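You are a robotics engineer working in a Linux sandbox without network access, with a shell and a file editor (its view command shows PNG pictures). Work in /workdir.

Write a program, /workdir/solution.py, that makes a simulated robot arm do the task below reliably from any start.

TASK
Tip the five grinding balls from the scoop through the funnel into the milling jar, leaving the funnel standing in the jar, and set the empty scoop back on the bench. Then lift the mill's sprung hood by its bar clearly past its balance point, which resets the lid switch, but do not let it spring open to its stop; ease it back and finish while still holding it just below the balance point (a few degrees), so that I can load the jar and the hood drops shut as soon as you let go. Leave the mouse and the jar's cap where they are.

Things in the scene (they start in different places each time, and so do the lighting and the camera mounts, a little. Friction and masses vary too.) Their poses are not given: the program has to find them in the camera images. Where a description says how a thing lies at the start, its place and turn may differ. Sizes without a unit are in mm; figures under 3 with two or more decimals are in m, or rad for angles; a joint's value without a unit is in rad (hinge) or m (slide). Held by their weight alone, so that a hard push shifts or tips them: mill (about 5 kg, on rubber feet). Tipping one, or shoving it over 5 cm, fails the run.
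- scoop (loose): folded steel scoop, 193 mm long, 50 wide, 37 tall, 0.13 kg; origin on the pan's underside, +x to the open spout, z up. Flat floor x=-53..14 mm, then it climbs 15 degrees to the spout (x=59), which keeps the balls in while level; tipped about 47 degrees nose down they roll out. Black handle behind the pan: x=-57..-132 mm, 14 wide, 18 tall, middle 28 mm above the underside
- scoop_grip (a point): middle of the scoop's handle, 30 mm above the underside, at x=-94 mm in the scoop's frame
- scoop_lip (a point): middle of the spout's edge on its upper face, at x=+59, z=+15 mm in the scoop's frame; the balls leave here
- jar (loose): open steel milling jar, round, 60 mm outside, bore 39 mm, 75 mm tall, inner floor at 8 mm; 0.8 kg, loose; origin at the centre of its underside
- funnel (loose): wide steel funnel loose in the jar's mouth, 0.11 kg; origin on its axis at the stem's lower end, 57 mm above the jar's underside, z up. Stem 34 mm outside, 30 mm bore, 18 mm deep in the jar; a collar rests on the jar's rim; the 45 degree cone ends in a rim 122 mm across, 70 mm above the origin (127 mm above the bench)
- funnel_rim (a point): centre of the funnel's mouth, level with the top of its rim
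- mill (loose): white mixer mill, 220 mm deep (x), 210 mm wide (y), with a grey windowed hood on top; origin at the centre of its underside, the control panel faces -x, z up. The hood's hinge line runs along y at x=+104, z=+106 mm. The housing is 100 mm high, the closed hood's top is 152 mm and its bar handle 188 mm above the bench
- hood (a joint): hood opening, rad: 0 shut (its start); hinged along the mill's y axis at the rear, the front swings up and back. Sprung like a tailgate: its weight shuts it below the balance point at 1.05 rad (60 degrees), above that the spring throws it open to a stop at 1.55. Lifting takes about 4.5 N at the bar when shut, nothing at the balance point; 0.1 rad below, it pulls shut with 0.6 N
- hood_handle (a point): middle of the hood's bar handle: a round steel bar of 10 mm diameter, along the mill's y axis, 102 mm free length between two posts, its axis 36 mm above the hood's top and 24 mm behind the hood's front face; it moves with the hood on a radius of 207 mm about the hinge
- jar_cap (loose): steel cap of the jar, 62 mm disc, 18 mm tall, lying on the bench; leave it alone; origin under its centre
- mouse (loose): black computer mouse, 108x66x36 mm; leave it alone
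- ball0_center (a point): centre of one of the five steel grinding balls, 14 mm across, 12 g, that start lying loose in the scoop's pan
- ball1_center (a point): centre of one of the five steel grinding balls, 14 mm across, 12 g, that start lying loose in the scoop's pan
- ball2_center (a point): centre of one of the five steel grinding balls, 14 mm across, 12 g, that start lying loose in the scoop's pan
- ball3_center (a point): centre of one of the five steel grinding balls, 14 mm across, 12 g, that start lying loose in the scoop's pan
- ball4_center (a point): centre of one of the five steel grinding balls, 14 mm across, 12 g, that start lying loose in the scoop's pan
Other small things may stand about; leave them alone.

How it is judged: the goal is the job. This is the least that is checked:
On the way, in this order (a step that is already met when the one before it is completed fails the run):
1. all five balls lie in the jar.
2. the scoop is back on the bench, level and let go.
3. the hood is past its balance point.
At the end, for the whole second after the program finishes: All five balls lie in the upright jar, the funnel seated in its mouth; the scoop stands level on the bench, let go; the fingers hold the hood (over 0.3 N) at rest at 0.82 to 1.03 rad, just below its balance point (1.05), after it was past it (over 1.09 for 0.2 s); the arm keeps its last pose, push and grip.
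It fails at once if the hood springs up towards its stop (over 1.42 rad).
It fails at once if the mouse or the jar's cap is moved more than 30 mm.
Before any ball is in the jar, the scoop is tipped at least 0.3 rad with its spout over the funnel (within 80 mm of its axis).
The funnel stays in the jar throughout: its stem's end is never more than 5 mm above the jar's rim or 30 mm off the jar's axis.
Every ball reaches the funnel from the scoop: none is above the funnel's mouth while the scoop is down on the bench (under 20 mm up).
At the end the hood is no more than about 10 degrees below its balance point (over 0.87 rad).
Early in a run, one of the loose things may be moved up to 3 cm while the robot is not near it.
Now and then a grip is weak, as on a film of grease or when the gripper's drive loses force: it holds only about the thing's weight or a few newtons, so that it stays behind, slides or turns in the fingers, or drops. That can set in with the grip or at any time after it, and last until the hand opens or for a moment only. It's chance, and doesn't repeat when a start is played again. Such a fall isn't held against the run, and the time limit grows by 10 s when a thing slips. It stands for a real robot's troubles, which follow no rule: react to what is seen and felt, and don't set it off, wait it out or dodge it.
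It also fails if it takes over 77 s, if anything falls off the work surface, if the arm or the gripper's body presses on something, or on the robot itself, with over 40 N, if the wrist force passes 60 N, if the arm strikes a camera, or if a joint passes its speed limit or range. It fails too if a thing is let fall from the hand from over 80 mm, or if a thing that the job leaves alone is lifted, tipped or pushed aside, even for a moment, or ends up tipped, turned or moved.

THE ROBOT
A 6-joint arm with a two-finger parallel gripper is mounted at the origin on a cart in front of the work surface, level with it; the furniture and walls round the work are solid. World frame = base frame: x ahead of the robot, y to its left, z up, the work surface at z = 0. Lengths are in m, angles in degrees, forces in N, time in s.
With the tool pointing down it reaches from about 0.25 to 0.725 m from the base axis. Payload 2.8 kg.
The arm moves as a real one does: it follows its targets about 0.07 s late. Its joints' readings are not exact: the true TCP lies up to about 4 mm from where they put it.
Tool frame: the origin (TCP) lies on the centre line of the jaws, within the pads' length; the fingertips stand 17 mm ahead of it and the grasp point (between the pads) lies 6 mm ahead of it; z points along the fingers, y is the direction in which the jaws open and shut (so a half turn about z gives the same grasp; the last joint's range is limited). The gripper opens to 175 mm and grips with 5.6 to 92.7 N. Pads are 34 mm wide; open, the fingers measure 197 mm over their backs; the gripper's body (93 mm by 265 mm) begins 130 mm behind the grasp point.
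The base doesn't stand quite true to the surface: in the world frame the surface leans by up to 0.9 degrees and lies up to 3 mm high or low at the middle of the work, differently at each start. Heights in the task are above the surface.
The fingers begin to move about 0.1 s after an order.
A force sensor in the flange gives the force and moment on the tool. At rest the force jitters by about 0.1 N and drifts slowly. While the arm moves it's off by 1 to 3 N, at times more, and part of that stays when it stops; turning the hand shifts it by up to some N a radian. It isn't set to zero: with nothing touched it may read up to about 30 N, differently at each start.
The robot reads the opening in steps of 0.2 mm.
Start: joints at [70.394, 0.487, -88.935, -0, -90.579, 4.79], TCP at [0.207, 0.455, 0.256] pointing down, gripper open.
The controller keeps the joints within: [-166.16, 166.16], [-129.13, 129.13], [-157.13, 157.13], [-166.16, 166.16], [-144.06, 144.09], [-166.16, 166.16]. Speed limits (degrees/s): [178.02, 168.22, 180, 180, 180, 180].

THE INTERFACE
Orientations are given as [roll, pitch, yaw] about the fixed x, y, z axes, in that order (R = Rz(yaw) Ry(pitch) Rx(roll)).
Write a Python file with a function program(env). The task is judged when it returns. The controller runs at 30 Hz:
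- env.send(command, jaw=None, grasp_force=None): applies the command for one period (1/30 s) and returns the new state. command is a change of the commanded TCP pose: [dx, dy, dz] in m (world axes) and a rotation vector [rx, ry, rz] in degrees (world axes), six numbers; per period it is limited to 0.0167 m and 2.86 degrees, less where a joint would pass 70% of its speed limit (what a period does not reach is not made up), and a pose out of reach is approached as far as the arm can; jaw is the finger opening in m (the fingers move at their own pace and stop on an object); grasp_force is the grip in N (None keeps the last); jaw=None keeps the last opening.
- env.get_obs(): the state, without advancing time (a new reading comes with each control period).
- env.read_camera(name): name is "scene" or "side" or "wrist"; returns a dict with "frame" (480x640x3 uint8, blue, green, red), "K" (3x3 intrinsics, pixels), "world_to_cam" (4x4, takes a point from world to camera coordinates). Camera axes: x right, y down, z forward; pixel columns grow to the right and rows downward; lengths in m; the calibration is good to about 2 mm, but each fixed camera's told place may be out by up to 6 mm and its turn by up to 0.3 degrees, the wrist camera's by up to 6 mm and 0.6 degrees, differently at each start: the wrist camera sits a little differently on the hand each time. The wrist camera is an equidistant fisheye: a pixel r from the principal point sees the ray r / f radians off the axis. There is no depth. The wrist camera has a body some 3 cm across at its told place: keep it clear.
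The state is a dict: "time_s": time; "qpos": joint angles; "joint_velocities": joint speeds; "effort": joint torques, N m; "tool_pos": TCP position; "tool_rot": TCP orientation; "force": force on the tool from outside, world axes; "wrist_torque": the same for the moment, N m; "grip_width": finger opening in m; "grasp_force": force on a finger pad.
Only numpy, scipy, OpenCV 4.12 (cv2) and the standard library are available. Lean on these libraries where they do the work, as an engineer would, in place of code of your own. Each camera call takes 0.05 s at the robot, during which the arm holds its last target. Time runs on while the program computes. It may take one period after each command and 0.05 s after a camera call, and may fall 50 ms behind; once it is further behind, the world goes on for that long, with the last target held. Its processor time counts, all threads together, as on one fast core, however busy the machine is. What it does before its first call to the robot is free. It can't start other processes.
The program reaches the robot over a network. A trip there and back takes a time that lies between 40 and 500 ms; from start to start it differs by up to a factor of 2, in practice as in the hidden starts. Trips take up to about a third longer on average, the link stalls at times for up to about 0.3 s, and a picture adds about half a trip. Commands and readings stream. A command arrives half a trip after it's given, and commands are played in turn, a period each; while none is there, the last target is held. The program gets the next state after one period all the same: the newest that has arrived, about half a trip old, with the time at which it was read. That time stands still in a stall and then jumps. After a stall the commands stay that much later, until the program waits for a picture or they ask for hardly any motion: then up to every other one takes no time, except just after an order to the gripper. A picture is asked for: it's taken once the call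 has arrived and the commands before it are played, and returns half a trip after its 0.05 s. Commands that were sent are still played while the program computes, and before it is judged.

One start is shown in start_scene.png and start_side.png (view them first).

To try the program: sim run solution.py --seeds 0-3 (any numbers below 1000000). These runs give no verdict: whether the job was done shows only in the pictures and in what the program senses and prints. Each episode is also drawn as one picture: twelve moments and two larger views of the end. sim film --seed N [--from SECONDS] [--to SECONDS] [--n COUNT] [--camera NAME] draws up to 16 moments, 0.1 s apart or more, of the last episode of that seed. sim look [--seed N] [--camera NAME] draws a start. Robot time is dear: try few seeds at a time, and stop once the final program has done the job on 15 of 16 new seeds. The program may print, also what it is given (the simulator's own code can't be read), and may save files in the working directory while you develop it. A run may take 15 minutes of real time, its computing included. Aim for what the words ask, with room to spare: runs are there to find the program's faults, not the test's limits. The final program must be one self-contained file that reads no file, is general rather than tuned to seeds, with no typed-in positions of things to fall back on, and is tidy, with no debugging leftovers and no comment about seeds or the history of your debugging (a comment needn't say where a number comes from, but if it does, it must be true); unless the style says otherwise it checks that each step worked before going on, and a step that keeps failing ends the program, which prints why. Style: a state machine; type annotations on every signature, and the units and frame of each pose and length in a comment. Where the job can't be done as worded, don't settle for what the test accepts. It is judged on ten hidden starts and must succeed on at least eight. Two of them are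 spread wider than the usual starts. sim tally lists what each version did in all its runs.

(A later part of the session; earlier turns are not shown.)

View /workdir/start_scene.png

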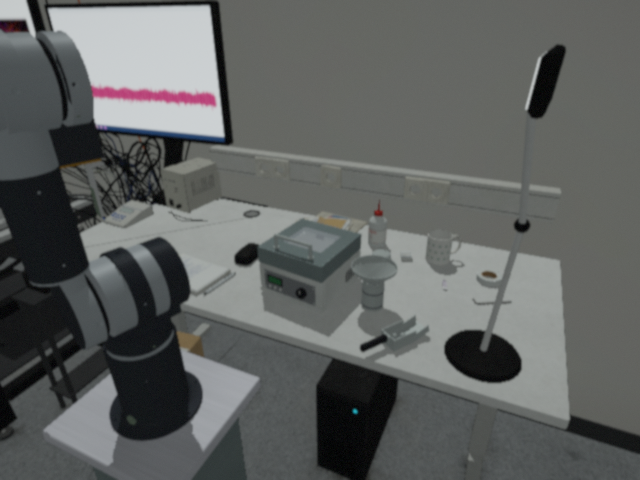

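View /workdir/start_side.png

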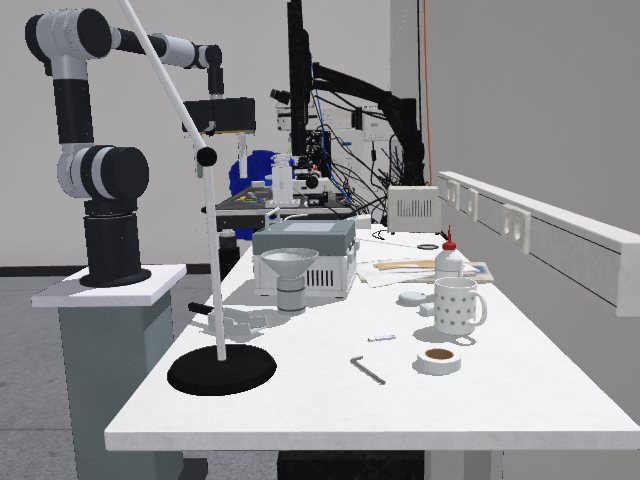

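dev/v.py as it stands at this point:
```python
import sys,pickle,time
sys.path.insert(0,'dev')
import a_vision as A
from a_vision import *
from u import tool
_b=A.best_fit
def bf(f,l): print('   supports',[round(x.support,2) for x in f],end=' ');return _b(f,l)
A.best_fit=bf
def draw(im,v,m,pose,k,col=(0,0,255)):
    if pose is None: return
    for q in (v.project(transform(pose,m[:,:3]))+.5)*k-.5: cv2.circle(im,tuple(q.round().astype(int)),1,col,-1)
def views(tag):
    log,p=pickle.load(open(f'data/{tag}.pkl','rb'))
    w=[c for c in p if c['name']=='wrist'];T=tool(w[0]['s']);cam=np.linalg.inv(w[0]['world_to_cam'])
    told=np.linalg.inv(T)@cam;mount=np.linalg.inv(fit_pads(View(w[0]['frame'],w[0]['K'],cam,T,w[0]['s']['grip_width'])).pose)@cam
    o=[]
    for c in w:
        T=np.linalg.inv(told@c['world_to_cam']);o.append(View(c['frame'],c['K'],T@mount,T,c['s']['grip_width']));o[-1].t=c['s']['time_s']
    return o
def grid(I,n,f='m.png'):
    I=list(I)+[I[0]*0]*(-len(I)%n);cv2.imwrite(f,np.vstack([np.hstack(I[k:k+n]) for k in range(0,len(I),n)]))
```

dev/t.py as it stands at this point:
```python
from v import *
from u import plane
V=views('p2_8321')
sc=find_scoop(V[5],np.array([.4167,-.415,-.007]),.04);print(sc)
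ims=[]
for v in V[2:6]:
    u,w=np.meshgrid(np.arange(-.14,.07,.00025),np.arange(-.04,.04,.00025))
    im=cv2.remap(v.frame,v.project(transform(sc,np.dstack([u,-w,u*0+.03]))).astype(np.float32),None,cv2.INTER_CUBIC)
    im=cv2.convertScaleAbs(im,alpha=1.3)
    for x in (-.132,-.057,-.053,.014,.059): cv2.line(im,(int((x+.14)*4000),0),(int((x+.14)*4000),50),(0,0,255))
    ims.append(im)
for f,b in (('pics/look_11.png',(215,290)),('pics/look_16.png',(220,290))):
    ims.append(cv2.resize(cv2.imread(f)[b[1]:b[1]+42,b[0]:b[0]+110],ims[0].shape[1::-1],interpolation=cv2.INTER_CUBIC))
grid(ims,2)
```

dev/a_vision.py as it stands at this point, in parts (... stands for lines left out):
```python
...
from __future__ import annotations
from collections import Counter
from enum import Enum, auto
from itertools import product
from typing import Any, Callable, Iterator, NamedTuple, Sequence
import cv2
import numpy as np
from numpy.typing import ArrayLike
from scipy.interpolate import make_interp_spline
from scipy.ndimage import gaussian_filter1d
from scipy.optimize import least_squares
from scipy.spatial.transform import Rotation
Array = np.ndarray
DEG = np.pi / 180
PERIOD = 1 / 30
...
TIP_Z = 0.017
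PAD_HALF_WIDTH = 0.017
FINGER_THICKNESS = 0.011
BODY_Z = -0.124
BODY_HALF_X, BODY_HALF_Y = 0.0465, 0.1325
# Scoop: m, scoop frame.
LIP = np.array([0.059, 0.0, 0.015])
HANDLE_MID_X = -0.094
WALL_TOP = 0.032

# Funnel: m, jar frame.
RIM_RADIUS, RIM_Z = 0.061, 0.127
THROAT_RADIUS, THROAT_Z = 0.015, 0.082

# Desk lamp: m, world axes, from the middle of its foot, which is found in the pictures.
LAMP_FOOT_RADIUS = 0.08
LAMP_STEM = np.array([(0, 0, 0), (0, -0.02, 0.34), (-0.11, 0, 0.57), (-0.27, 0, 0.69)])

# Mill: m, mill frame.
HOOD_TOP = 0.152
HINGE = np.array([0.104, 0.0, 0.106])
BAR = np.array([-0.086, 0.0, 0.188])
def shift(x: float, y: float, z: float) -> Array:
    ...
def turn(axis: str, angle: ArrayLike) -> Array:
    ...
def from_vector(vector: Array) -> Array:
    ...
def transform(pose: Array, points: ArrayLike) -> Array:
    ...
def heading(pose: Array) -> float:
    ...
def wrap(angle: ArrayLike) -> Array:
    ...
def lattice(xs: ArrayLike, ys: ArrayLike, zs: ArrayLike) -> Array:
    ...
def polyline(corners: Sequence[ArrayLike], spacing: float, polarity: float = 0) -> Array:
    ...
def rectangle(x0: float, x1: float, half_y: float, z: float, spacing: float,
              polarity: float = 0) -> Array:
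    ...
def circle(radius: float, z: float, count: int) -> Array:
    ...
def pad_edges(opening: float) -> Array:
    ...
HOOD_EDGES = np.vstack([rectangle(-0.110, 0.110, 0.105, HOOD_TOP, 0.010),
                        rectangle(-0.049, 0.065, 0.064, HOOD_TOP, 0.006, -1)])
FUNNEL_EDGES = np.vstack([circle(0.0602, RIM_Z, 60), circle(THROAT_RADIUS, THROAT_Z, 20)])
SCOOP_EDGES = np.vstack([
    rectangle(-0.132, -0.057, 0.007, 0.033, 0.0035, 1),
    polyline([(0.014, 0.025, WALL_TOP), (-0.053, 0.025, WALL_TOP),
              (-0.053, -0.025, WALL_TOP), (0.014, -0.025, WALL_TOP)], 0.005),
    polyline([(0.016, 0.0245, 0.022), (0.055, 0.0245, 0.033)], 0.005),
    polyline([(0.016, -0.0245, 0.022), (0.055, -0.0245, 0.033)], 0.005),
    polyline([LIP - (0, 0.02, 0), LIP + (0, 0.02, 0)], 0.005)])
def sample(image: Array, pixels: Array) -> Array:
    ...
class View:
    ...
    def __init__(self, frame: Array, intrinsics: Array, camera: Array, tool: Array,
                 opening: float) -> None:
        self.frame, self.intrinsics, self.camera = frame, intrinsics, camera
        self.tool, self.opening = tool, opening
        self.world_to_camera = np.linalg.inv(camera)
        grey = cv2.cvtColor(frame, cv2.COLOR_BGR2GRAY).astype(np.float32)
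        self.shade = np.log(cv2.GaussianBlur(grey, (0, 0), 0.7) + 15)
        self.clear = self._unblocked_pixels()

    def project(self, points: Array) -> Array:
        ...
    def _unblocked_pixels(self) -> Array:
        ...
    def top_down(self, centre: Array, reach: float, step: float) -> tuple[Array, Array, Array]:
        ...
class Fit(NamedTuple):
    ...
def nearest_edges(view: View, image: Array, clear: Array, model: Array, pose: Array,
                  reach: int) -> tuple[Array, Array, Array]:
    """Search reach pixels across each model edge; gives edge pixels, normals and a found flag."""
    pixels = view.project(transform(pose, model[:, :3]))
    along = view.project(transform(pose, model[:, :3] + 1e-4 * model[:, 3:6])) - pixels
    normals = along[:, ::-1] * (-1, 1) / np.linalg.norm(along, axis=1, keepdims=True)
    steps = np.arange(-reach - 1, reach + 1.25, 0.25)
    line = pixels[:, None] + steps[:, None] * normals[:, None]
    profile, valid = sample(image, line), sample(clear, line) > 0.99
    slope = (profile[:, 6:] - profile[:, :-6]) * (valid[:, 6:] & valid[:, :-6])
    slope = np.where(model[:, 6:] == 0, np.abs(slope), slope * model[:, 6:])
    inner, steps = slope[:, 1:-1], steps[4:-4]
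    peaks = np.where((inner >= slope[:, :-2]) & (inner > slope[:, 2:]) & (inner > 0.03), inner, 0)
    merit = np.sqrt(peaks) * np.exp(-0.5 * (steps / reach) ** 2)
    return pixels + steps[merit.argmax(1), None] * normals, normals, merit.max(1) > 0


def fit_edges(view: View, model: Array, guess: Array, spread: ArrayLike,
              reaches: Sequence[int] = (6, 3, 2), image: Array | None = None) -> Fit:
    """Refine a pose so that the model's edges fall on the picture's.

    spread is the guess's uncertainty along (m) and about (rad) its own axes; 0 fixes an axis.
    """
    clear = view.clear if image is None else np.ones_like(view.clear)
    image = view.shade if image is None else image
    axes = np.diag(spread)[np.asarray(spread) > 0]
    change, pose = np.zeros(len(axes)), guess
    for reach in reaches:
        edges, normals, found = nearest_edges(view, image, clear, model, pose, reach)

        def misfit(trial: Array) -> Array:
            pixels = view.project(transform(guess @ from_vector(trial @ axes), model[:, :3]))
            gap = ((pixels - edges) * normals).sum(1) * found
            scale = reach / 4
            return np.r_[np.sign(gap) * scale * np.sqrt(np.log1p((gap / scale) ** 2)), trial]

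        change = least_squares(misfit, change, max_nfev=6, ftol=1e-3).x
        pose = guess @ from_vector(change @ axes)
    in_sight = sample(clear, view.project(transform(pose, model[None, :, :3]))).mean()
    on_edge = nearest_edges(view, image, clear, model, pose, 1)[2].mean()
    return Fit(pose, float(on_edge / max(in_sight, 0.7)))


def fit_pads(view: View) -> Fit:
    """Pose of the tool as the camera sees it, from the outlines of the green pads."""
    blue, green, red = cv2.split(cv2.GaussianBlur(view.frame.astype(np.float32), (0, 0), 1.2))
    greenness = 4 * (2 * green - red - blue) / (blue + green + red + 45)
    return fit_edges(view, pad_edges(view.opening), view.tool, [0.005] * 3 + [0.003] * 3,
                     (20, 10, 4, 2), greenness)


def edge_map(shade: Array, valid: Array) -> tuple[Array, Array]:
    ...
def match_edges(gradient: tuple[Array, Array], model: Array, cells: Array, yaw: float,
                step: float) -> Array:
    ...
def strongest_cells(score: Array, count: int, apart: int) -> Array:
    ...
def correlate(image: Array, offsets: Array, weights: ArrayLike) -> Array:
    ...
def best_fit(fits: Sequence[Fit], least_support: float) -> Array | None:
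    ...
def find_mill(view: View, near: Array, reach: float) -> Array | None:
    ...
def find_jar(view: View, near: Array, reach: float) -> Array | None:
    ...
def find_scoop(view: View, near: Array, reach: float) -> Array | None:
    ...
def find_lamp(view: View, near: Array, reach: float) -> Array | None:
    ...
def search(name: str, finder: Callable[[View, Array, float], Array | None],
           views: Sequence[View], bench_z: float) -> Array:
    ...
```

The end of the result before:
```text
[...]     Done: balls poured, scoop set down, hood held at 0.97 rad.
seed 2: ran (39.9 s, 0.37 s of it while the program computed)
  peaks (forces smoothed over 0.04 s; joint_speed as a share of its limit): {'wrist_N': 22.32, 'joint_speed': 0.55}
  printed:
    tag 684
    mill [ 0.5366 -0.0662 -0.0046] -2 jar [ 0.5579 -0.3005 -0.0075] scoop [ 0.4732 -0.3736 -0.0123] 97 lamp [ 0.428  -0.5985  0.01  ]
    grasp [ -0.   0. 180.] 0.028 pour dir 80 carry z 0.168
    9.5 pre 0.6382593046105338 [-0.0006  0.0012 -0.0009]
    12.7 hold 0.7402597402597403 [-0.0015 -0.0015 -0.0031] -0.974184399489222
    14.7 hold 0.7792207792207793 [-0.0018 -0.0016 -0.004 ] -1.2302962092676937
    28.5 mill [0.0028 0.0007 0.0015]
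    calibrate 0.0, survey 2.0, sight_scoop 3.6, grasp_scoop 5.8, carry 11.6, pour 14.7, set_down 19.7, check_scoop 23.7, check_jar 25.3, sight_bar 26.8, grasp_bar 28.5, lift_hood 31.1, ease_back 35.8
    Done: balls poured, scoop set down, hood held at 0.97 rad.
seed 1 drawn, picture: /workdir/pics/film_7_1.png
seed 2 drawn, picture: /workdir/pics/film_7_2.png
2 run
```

```bash
cd /workdir; cat > dev/show.py <<'E'
from v import *
tag=sys.argv[1];V=views('r_'+tag);log,p=pickle.load(open(f'data/r_{tag}.pkl','rb'))
I=[]
for v in V[1:]:
    im=v.frame[:380].copy();cv2.putText(im,'%.1f'%v.t,(5,25),0,.8,(0,0,255),2);I.append(im)
I+=[cv2.resize(c['frame'][110:300,160:480],None,fx=2,fy=2) for c in p if c['name']=='side']
grid(I,3,sys.argv[2] if len(sys.argv)>2 else 'm.png')
E
cat > dev/lg.py <<'E'
from v import *
log,p=pickle.load(open(f'data/r_{sys.argv[1]}.pkl','rb'))
for s in log[::int(sys.argv[4])]:
    if float(sys.argv[2])<s['time_s']<float(sys.argv[3]):
        T=tool(s);print('%.2f %.0f'%(s['time_s'],np.arccos(-T[2,2])/DEG),T[:3,3].round(3),((s['force']-log[0]['force'])@T[:3,:3]).round(1),round(s['grasp_force'],1),round(s['grip_width']*1e3,1))
E
python3 dev/show.py 2640; python3 dev/show.py 684 m2.png; python3 dev/lg.py 2640 27.5 38 9;python3 dev/lg.py 684 30 40 9; python3 dev/lg.py 2640 8 10 3
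```

View /workdir/m.png

View /workdir/m2.png

View /workdir/pics/film_7_1.png

```text
27.57 22 [ 0.432 -0.139  0.209] [-6.4  6.9 -1. ] 0.0 34.1
27.87 22 [ 0.437 -0.138  0.195] [-6.6  7.3 -0.7] 0.0 34.1
28.17 22 [ 0.441 -0.137  0.186] [-6.6  6.4 -0.5] 0.0 34.1
28.47 22 [ 0.442 -0.137  0.185] [ -5.5 -10.4  12.2] 9.5 9.0
28.77 22 [ 0.442 -0.137  0.185] [-6.2  5.5 -0.7] 15.5 9.0
29.07 22 [ 0.444 -0.136  0.191] [-0.9  9.3  5.2] 16.0 9.0
29.37 22 [ 0.453 -0.134  0.209] [-2.  10.5  2.9] 16.4 9.0
29.66 22 [ 0.464 -0.132  0.225] [-1.4 10.1  3. ] 16.3 8.8
29.97 22 [ 0.478 -0.129  0.242] [-2.1 10.3  1.2] 16.3 8.8
30.27 22 [ 0.492 -0.125  0.257] [-1.5 10.2  1.3] 16.2 8.8
30.57 22 [ 0.508 -0.122  0.27 ] [-1.1  9.9  1.1] 16.2 8.8
30.87 22 [ 0.526 -0.118  0.281] [-1.1 11.3 -0.7] 16.2 8.8
31.17 22 [ 0.544 -0.114  0.29 ] [-1.6 10.1  0. ] 16.1 8.8
31.47 22 [ 0.563 -0.109  0.298] [-2.   9.5 -0.8] 16.1 8.8
31.77 22 [ 0.583 -0.105  0.304] [-0.7  8.7  0.7] 16.2 8.8
32.07 22 [ 0.603 -0.101  0.307] [-1.   8.4  1.8] 16.2 8.8
32.37 22 [ 0.622 -0.096  0.308] [-0.9  7.9  1.1] 16.1 8.8
32.67 22 [ 0.633 -0.094  0.308] [0.7 7.1 0.1] 16.1 8.8
32.97 22 [ 0.633 -0.094  0.308] [0.8 7.7 0.1] 16.1 8.8
33.27 22 [ 0.633 -0.094  0.308] [0.8 7.7 0.7] 16.1 8.8
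33.84 22 [ 0.633 -0.094  0.308] [0.3 7.8 0.4] 16.1 8.8
34.14 22 [ 0.627 -0.095  0.308] [4.6 6.6 1.7] 16.2 8.8
34.44 22 [ 0.616 -0.097  0.308] [0.9 5.9 2.2] 16.2 8.8
34.74 22 [ 0.604 -0.1    0.307] [0.  6.5 2.1] 16.2 8.8
35.03 22 [ 0.593 -0.102  0.306] [-0.3  7.2  1.9] 16.1 8.8
35.34 22 [ 0.588 -0.103  0.305] [-1.2  6.9  3.1] 16.2 8.8
35.64 22 [ 0.588 -0.103  0.305] [-1.5  7.4  5.3] 16.3 8.8
30.07 22 [ 0.445 -0.063  0.208] [0.4 3.1 0.3] 0.0 34.1
30.38 22 [ 0.45  -0.063  0.195] [ 0.1  3.1 -0.3] 0.0 34.1
30.68 22 [ 0.453 -0.063  0.186] [-0.7  3.4 -0.7] 0.0 34.1
30.98 22 [ 0.454 -0.063  0.186] [-0.5  3.  -0.4] 16.0 9.5
31.27 22 [ 0.454 -0.063  0.186] [-0.3  2.8 -0.4] 16.0 9.5
31.57 22 [ 0.457 -0.063  0.192] [3.1 7.3 4.6] 16.0 9.5
31.88 22 [ 0.466 -0.063  0.211] [ 6.3 12.1 -1.8] 16.0 9.6
32.17 22 [ 0.477 -0.064  0.228] [ 4.9 14.7 -8.6] 16.0 9.6
32.48 22 [ 0.491 -0.065  0.245] [  6.1  16.3 -15.6] 16.0 9.6
32.77 22 [ 0.503 -0.065  0.257] [  6.3  12.8 -13.8] 16.0 9.6
33.08 22 [ 0.52  -0.066  0.271] [  7.6  10.4 -10.7] 16.0 9.6
33.38 22 [ 0.538 -0.066  0.282] [ 8.1  8.5 -6.6] 16.0 9.5
33.67 22 [ 0.556 -0.067  0.292] [ 9.6  6.3 -1.3] 16.6 9.3
33.98 22 [ 0.576 -0.068  0.299] [11.3  5.   1.7] 16.4 9.1
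34.27 22 [ 0.596 -0.069  0.304] [10.5  4.7  4.1] 16.3 9.0
34.47 22 [ 0.609 -0.069  0.307] [10.6  5.8  4.5] 16.2 9.0
34.88 22 [ 0.635 -0.07   0.31 ] [10.9  5.2  3. ] 16.3 9.0
35.17 22 [ 0.651 -0.07   0.31 ] [9.3 4.8 3.7] 16.3 8.8
35.48 22 [ 0.652 -0.07   0.31 ] [9.8 4.6 3.1] 16.3 8.8
35.77 22 [ 0.652 -0.07   0.31 ] [9.9 4.2 2.9] 16.3 8.8
36.33 22 [ 0.652 -0.07   0.31 ] [9.6 4.6 3. ] 16.3 8.8
36.63 22 [ 0.644 -0.07   0.31 ] [10.5  3.8  4.3] 16.3 8.8
36.93 22 [ 0.632 -0.069  0.309] [9.9 3.4 5.4] 16.3 8.8
37.23 22 [ 0.62  -0.069  0.308] [7.8 3.9 5.4] 16.3 8.8
37.53 22 [ 0.608 -0.068  0.306] [7.3 4.5 5. ] 16.3 8.8
37.83 22 [ 0.604 -0.068  0.306] [6.7 3.7 6.2] 16.4 8.8
38.13 22 [ 0.603 -0.068  0.305] [6.7 3.5 5. ] 16.4 8.8
8.10 32 [ 0.503 -0.295  0.049] [-5.1 -0.2 -1.1] 0.0 72.0
8.20 32 [ 0.503 -0.295  0.045] [-4.8 -0.5  0.7] 0.0 72.0
8.30 32 [ 0.503 -0.295  0.04 ] [-5.2 -0.4 -0.9] 0.0 72.0
8.40 32 [ 0.503 -0.295  0.038] [-4.7  0.4 -0.3] 0.0 72.0
8.50 32 [ 0.503 -0.295  0.037] [-4.7  0.3 -0.2] 0.0 72.0
8.59 32 [ 0.503 -0.295  0.037] [-5.   0.2 -0.4] 0.0 72.0
8.70 32 [ 0.503 -0.295  0.037] [-5.   0.4  0.1] 0.3 54.4
8.80 32 [ 0.503 -0.295  0.037] [-5.9  0.2  0.5] 7.7 53.5
8.89 32 [ 0.503 -0.295  0.037] [-5.4  0.6  0.3] 7.7 53.5
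9.00 32 [ 0.503 -0.295  0.037] [-5.5  0.3  0.4] 38.5 52.5
9.10 32 [ 0.503 -0.295  0.037] [-5.9  0.   0.6] 38.5 52.5
9.20 32 [ 0.503 -0.295  0.037] [-5.7  0.3  1.1] 38.5 52.5
9.30 32 [ 0.503 -0.294  0.039] [-5.9  0.3  2.4] 38.5 52.5
9.40 32 [ 0.502 -0.293  0.045] [-7.4  0.3  2.9] 38.5 52.5
9.50 32 [ 0.503 -0.295  0.054] [-6.4  0.7  1.8] 38.5 52.5
9.60 32 [ 0.503 -0.295  0.062] [-5.5 -0.2  0.7] 38.5 52.5
9.70 32 [ 0.503 -0.296  0.066] [-5.2  0.6  0.8] 38.5 52.5
9.80 32 [ 0.503 -0.296  0.067] [-6.1  0.5  0.5] 38.5 52.5
9.90 32 [ 0.503 -0.295  0.067] [-6.5  0.7  1.2] 38.5 52.5
```

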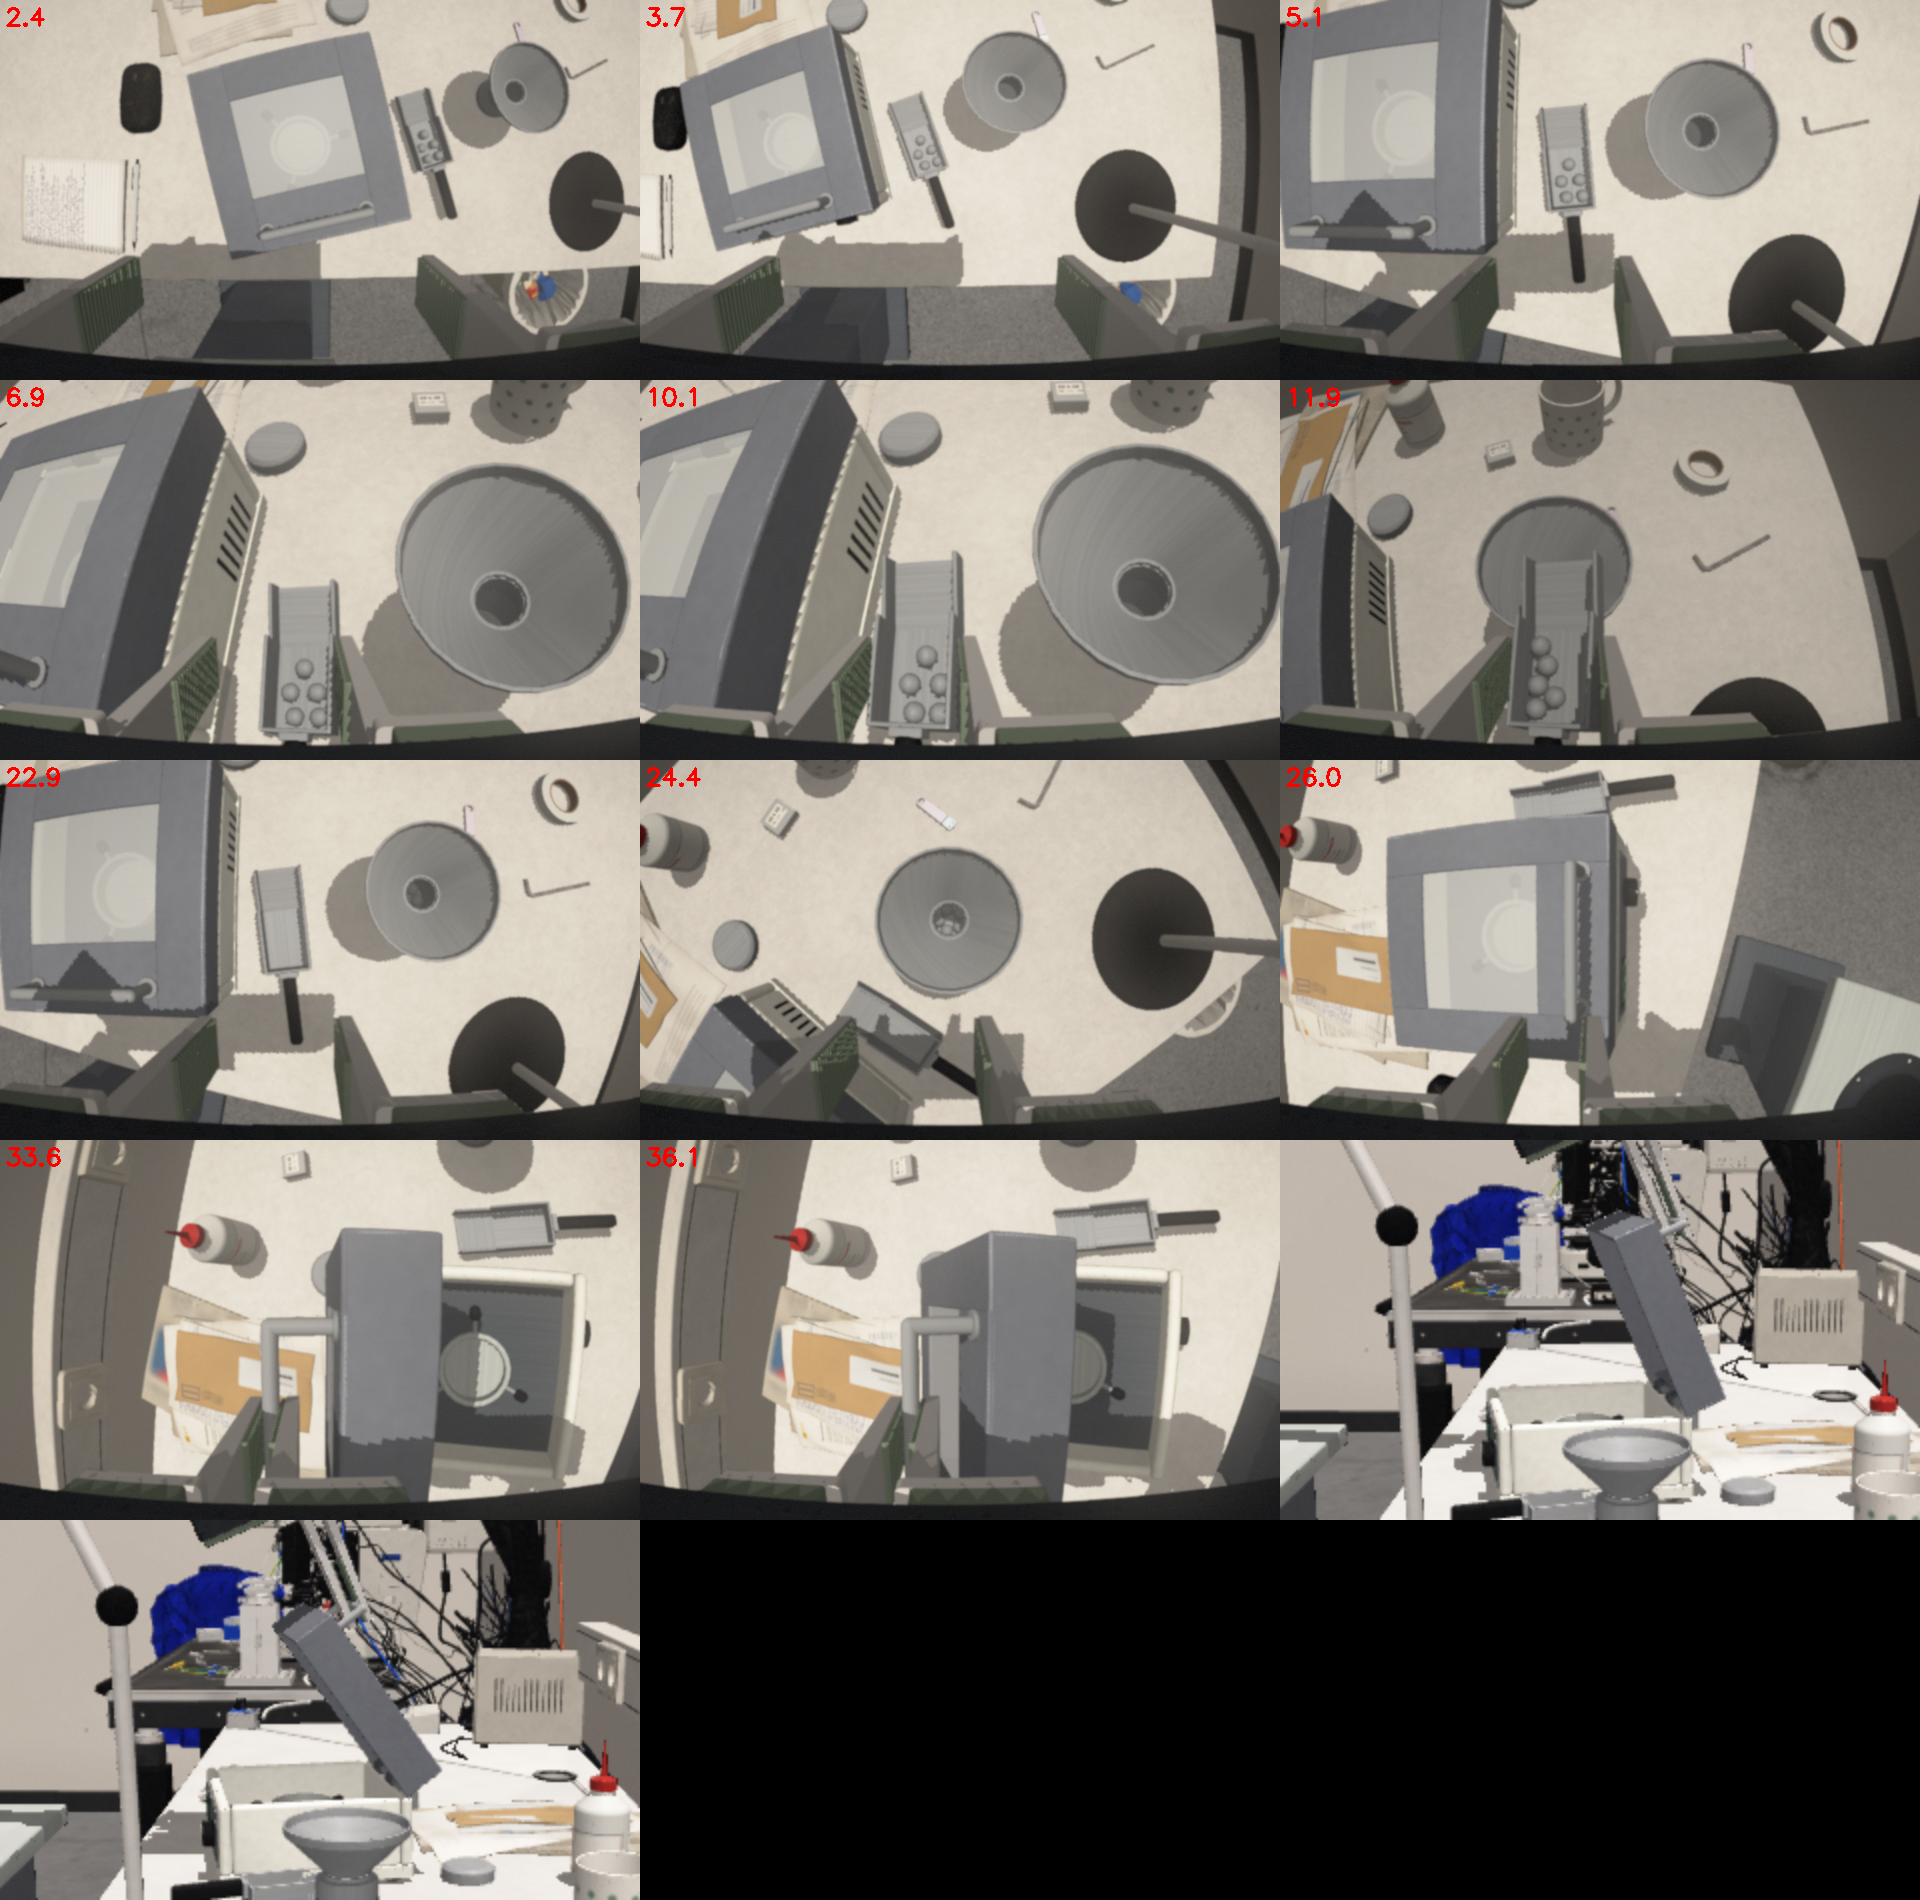

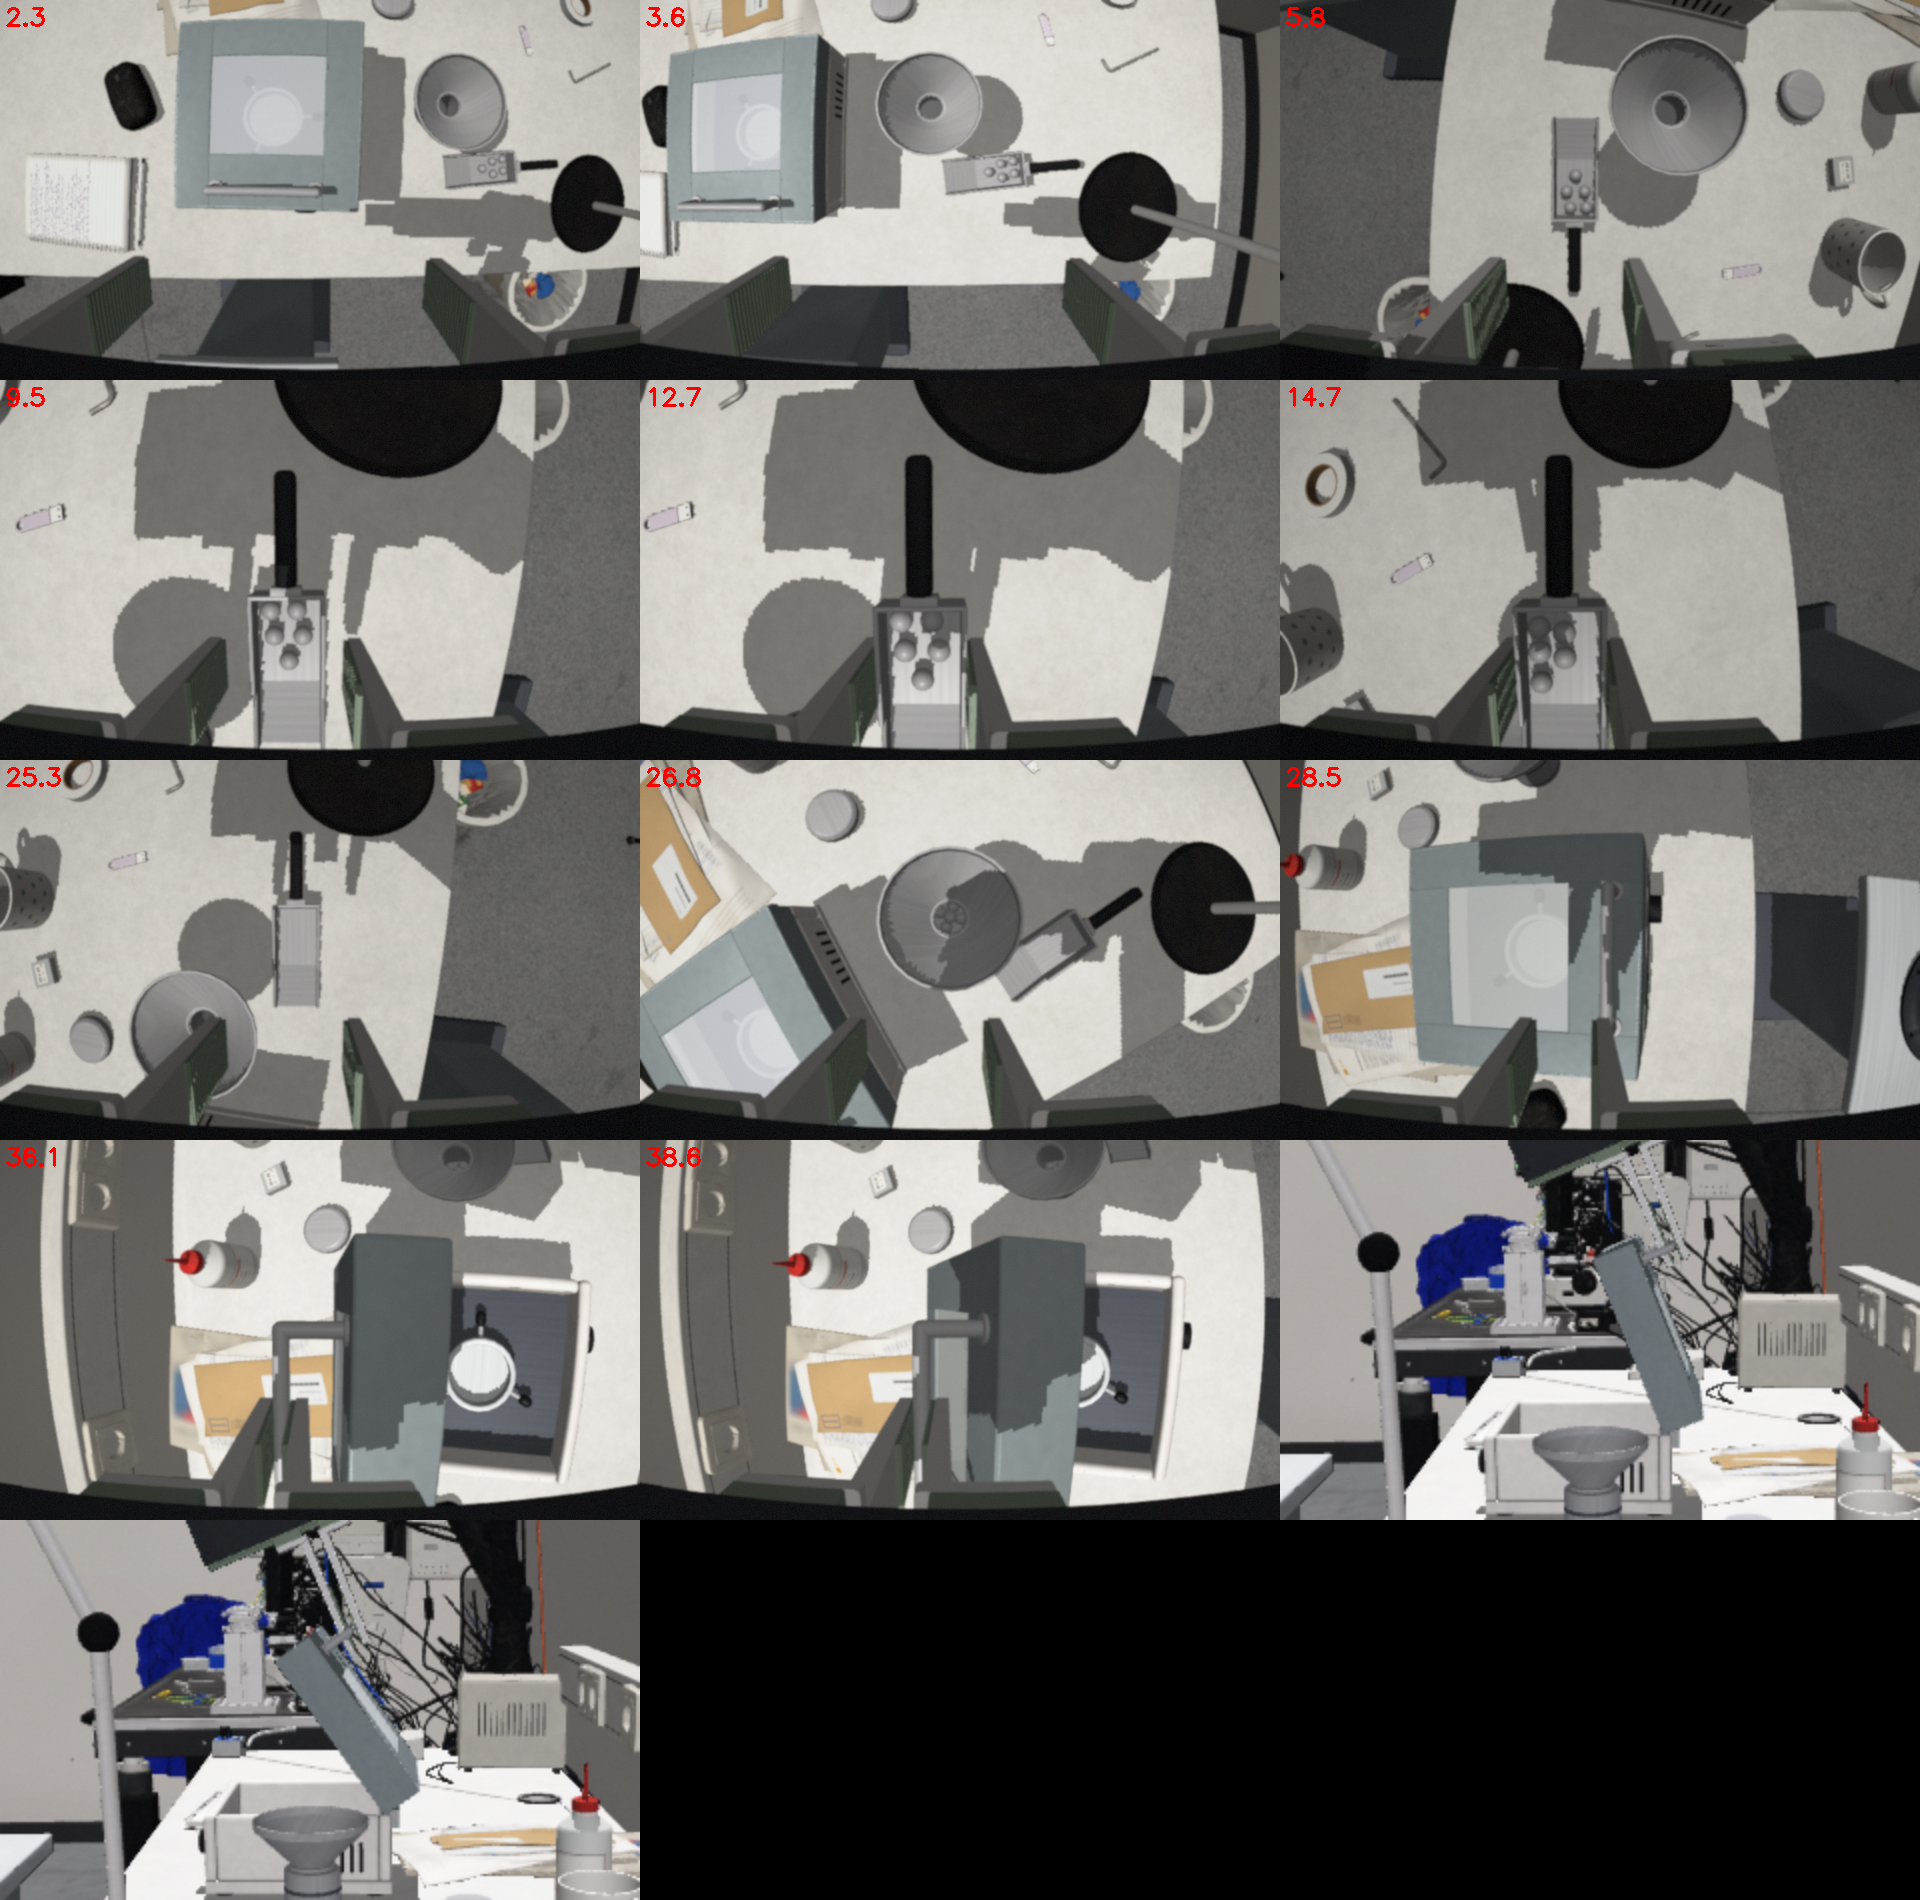

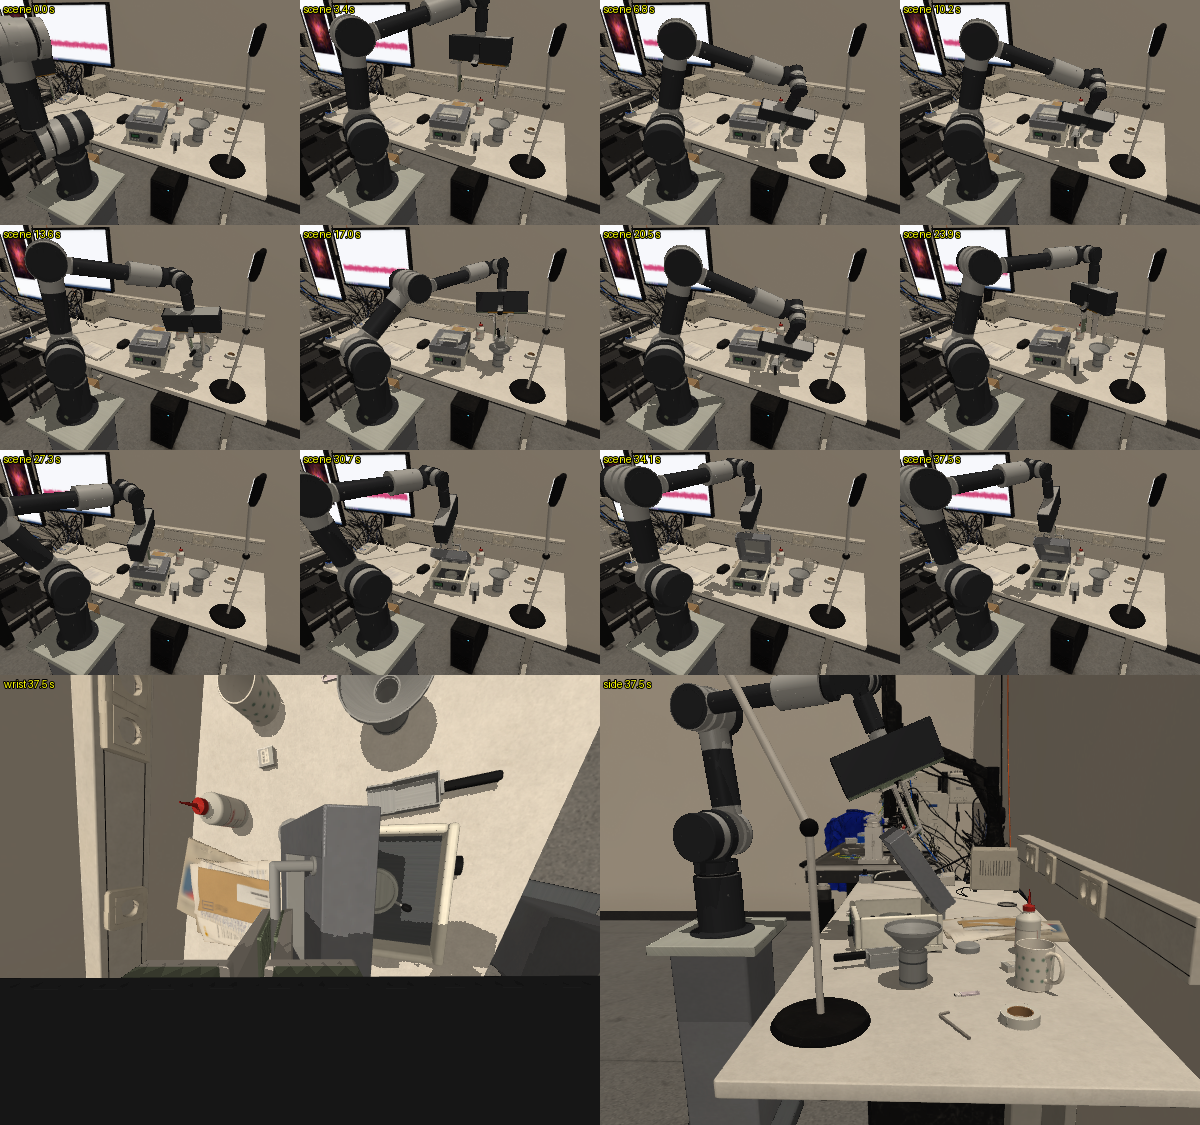

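```bash
cd /workdir; python3 - <<'E'
s=open('dev/a_vision.py').read()
s=s.replace("0.015, 0.082","0.0155, 0.077")
s=s.replace('''        self.shade = np.log(cv2.GaussianBlur(grey, (0, 0), 0.7) + 15)
''','''        self.grey = cv2.GaussianBlur(grey, (0, 0), 0.7) + 15
        self.shade = np.log(self.grey)
''')
s=s.replace("image = view.shade if image is None else image","image = view.grey if image is None else image")
s=s.replace("    slope = (profile[:, 6:]","    profile /= profile.mean(1, keepdims=True) + 1e-6\n    slope = (profile[:, 6:]")
s=s.replace("greenness = 4 * (2","greenness = 1 + 4 * (2")
open('dev/a_vision.py','w').write(s)
E
cat > dev/ang.py <<'E'
from v import *
class SV:
    def __init__(s,c):
        s.c=c;s.grey=cv2.GaussianBlur(cv2.cvtColor(c['frame'],6).astype(np.float32),(0,0),.7)+15;s.clear=np.ones_like(s.grey)
    def project(s,P):
        q=transform(s.c['world_to_cam'],P);return q[...,:2]/q[...,2:]*s.c['K'][0,0]+s.c['K'][:2,2]
def angles(tag,ims=None):
    log,p=pickle.load(open(f'data/r_{tag}.pkl','rb'));M=pickle.load(open(f'data/m_{tag}.pkl','rb'));mill=M[-1][3]['mill']
    m=np.vstack([polyline([(-.11,-.105,.102),(.11,-.105,.102),(.11,-.105,.152),(-.11,-.105,.152),(-.11,-.105,.102)],.004)]);m[:,:3]-=HINGE
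    o=[]
    for c,a in zip([c for c in p if c['name']=='side'][-2:],(1.2,.965)):
        v=SV(c);f=fit_edges(v,m,mill@shift(*HINGE)@turn('y',a),[.008,0,.008,0,.1,0],(6,4,2,2));R=np.linalg.inv(mill)@f.pose
        o+=[round(float(np.arctan2(R[0,2],R[0,0])),3),round(f.support,2)]
        if ims is not None: im=cv2.resize(c['frame'],None,fx=3,fy=3);draw(im,v,m,f.pose,3);ims.append(im[400:850,800:1200])
    return o
E
cat > dev/t.py <<'E'
from ang import *
A.best_fit=A.best_fit.__globals__['_b']
ims=[];J=[]
for tag in ('2640','684'):
    print(angles(tag,ims));V=views('r_'+tag);B=pickle.load(open(f'data/m_{tag}.pkl','rb'))[2][3]
    for n,fn,m in (('mill',find_mill,HOOD_EDGES),('jar',find_jar,FUNNEL_EDGES),('scoop',find_scoop,SCOOP_EDGES)):
        for k,v in enumerate(V[1:10]):
            P=fn(v,B[n][:3,3]*(1,1,0)+(0,0,-.004),.05)
            if P is not None:
                f=fit_edges(v,m,P,[.01,.01,.02,0,0,.1*(n!='jar')],(3,2,2));print(n,k,(P[:3,3]*1e3).round(1),(f.pose[:3,3]*1e3).round(1),round(heading(f.pose)/DEG,1),round(f.support,2))
    v=V[8];P=find_jar(v,B['jar'][:3,3],.04);J.append(cv2.cvtColor(cv2.normalize(v.top_down(P[:3,3]+(0,0,.015),.03,.06/399)[1],None,0,255,cv2.NORM_MINMAX).astype(np.uint8),8))
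grid(ims+[np.pad(j,((0,50),(0,0),(0,0))) for j in J],4)
E
python3 dev/t.py
```

View /workdir/m.png

```text
[1.206, 0.93, 0.976, 0.94]
mill 0 [ 498.6 -109.5   -3.7] [ 498.5 -109.5   -3.6] 12.8 0.85
mill 1 [ 519.  -119.    -3.6] [ 519.  -119.    -3.5] 12.6 0.79
mill 2 [ 519.3 -119.5   -3.6] [ 519.3 -119.6   -3.6] 12.8 0.82
mill 3 [ 521.3 -117.4   -4.7] [ 521.3 -117.3   -4.7] 13.0 0.7
mill 4 [ 521.  -116.8   -4.4] [ 521.  -116.7   -4.4] 13.2 0.64
mill 6 [ 519.3 -119.4   -3.8] [ 519.3 -119.5   -3.8] 12.9 0.83
mill 8 [ 525.3 -117.9   -3.6] [ 525.3 -117.9   -3.6] 12.9 0.76
jar 0 [ 585.3 -405.6   -4.1] [ 585.4 -405.7   -4.4] 0.0 0.9
jar 1 [ 582.5 -404.9   -4.3] [ 582.5 -405.    -4.6] 0.0 1.0
jar 2 [ 582.5 -406.4   -4.2] [ 582.6 -406.4   -4.3] 0.0 0.91
jar 3 [ 582.7 -406.    -0.1] [ 582.5 -406.     0.2] 0.0 0.79
jar 4 [ 582.5 -405.9   -0.8] [ 582.4 -405.9    0.2] 0.0 0.79
jar 5 [ 581.8 -406.4   -3.1] [ 581.8 -406.4   -2.9] 0.0 0.54
jar 6 [ 583.  -406.2   -4.5] [ 583.  -406.3   -4.6] 0.0 0.94
jar 7 [ 582.3 -405.1   -7.7] [ 582.3 -405.1   -8.5] 0.0 0.99
scoop 0 [ 525.6 -287.3   -5.3] [ 525.9 -288.1   -8.3] 19.2 0.75
scoop 1 [ 519.9 -284.4   -1.2] [ 519.9 -285.1    6. ] 20.8 0.83
scoop 2 [ 523.1 -288.1   -6.3] [ 523.1 -288.    -8.5] 18.8 0.78
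scoop 6 [ 522.3 -282.4   -6.4] [ 522.2 -282.2   -8.1] 19.9 0.84
scoop 7 [ 520.9 -279.9   -4.5] [ 520.9 -279.8   -4.8] 20.2 0.75
scoop 8 [ 525.1 -279.2   -1.1] [ 524.3 -278.5    1.2] 20.9 0.63
[1.193, 0.95, 0.955, 0.86]
mill 0 [536.6 -66.1  -4.5] [536.5 -66.1  -4.4] -1.6 0.85
mill 1 [533.8 -65.8  -4.7] [533.8 -65.6  -5. ] -1.5 0.8
mill 7 [533.7 -66.5  -2.1] [533.6 -66.7  -1.7] -1.5 0.6
mill 8 [539.7 -65.5  -3.5] [539.8 -65.5  -3.5] -1.6 0.92
jar 0 [ 558.4 -299.    -3.4] [ 558.3 -298.5   -2.3] 0.0 0.8
jar 1 [ 557.5 -300.1   -6.7] [ 557.7 -300.    -8.5] 0.0 0.88
jar 2 [ 557.2 -301.2   -6.1] [ 557.4 -301.1   -6.8] 0.0 0.8
jar 6 [ 555.7 -296.3   -4.2] [ 555.6 -296.3   -4.1] 0.0 0.84
jar 7 [ 556.4 -298.3   -9.3] [ 556.7 -298.1  -11.4] 0.0 0.84
scoop 0 [ 476.6 -371.6   -4.1] [ 476.6 -371.3   -3.6] 97.0 0.91
scoop 1 [ 473.5 -371.8   -7. ] [ 473.5 -372.7  -15.1] 96.9 0.84
scoop 2 [ 473.4 -374.8   -2.5] [ 473.5 -374.9   -1.4] 97.2 0.84
scoop 3 [ 474.2 -373.2   -7.3] [ 473.6 -372.4   -5.5] 96.9 0.87
scoop 4 [ 476.3 -372.6   -2.5] [ 476.2 -372.2   -4.3] 97.2 0.6
scoop 5 [ 557.3 -359.3   -9.4] [ 558.2 -358.2  -14.2] 79.8 0.56
scoop 6 [ 471.7 -372.2   -2.7] [ 471.9 -372.3   -1.7] 97.4 0.79
scoop 7 [ 475.  -372.    -4.7] [ 474.7 -372.    -5.8] 96.6 0.72
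```

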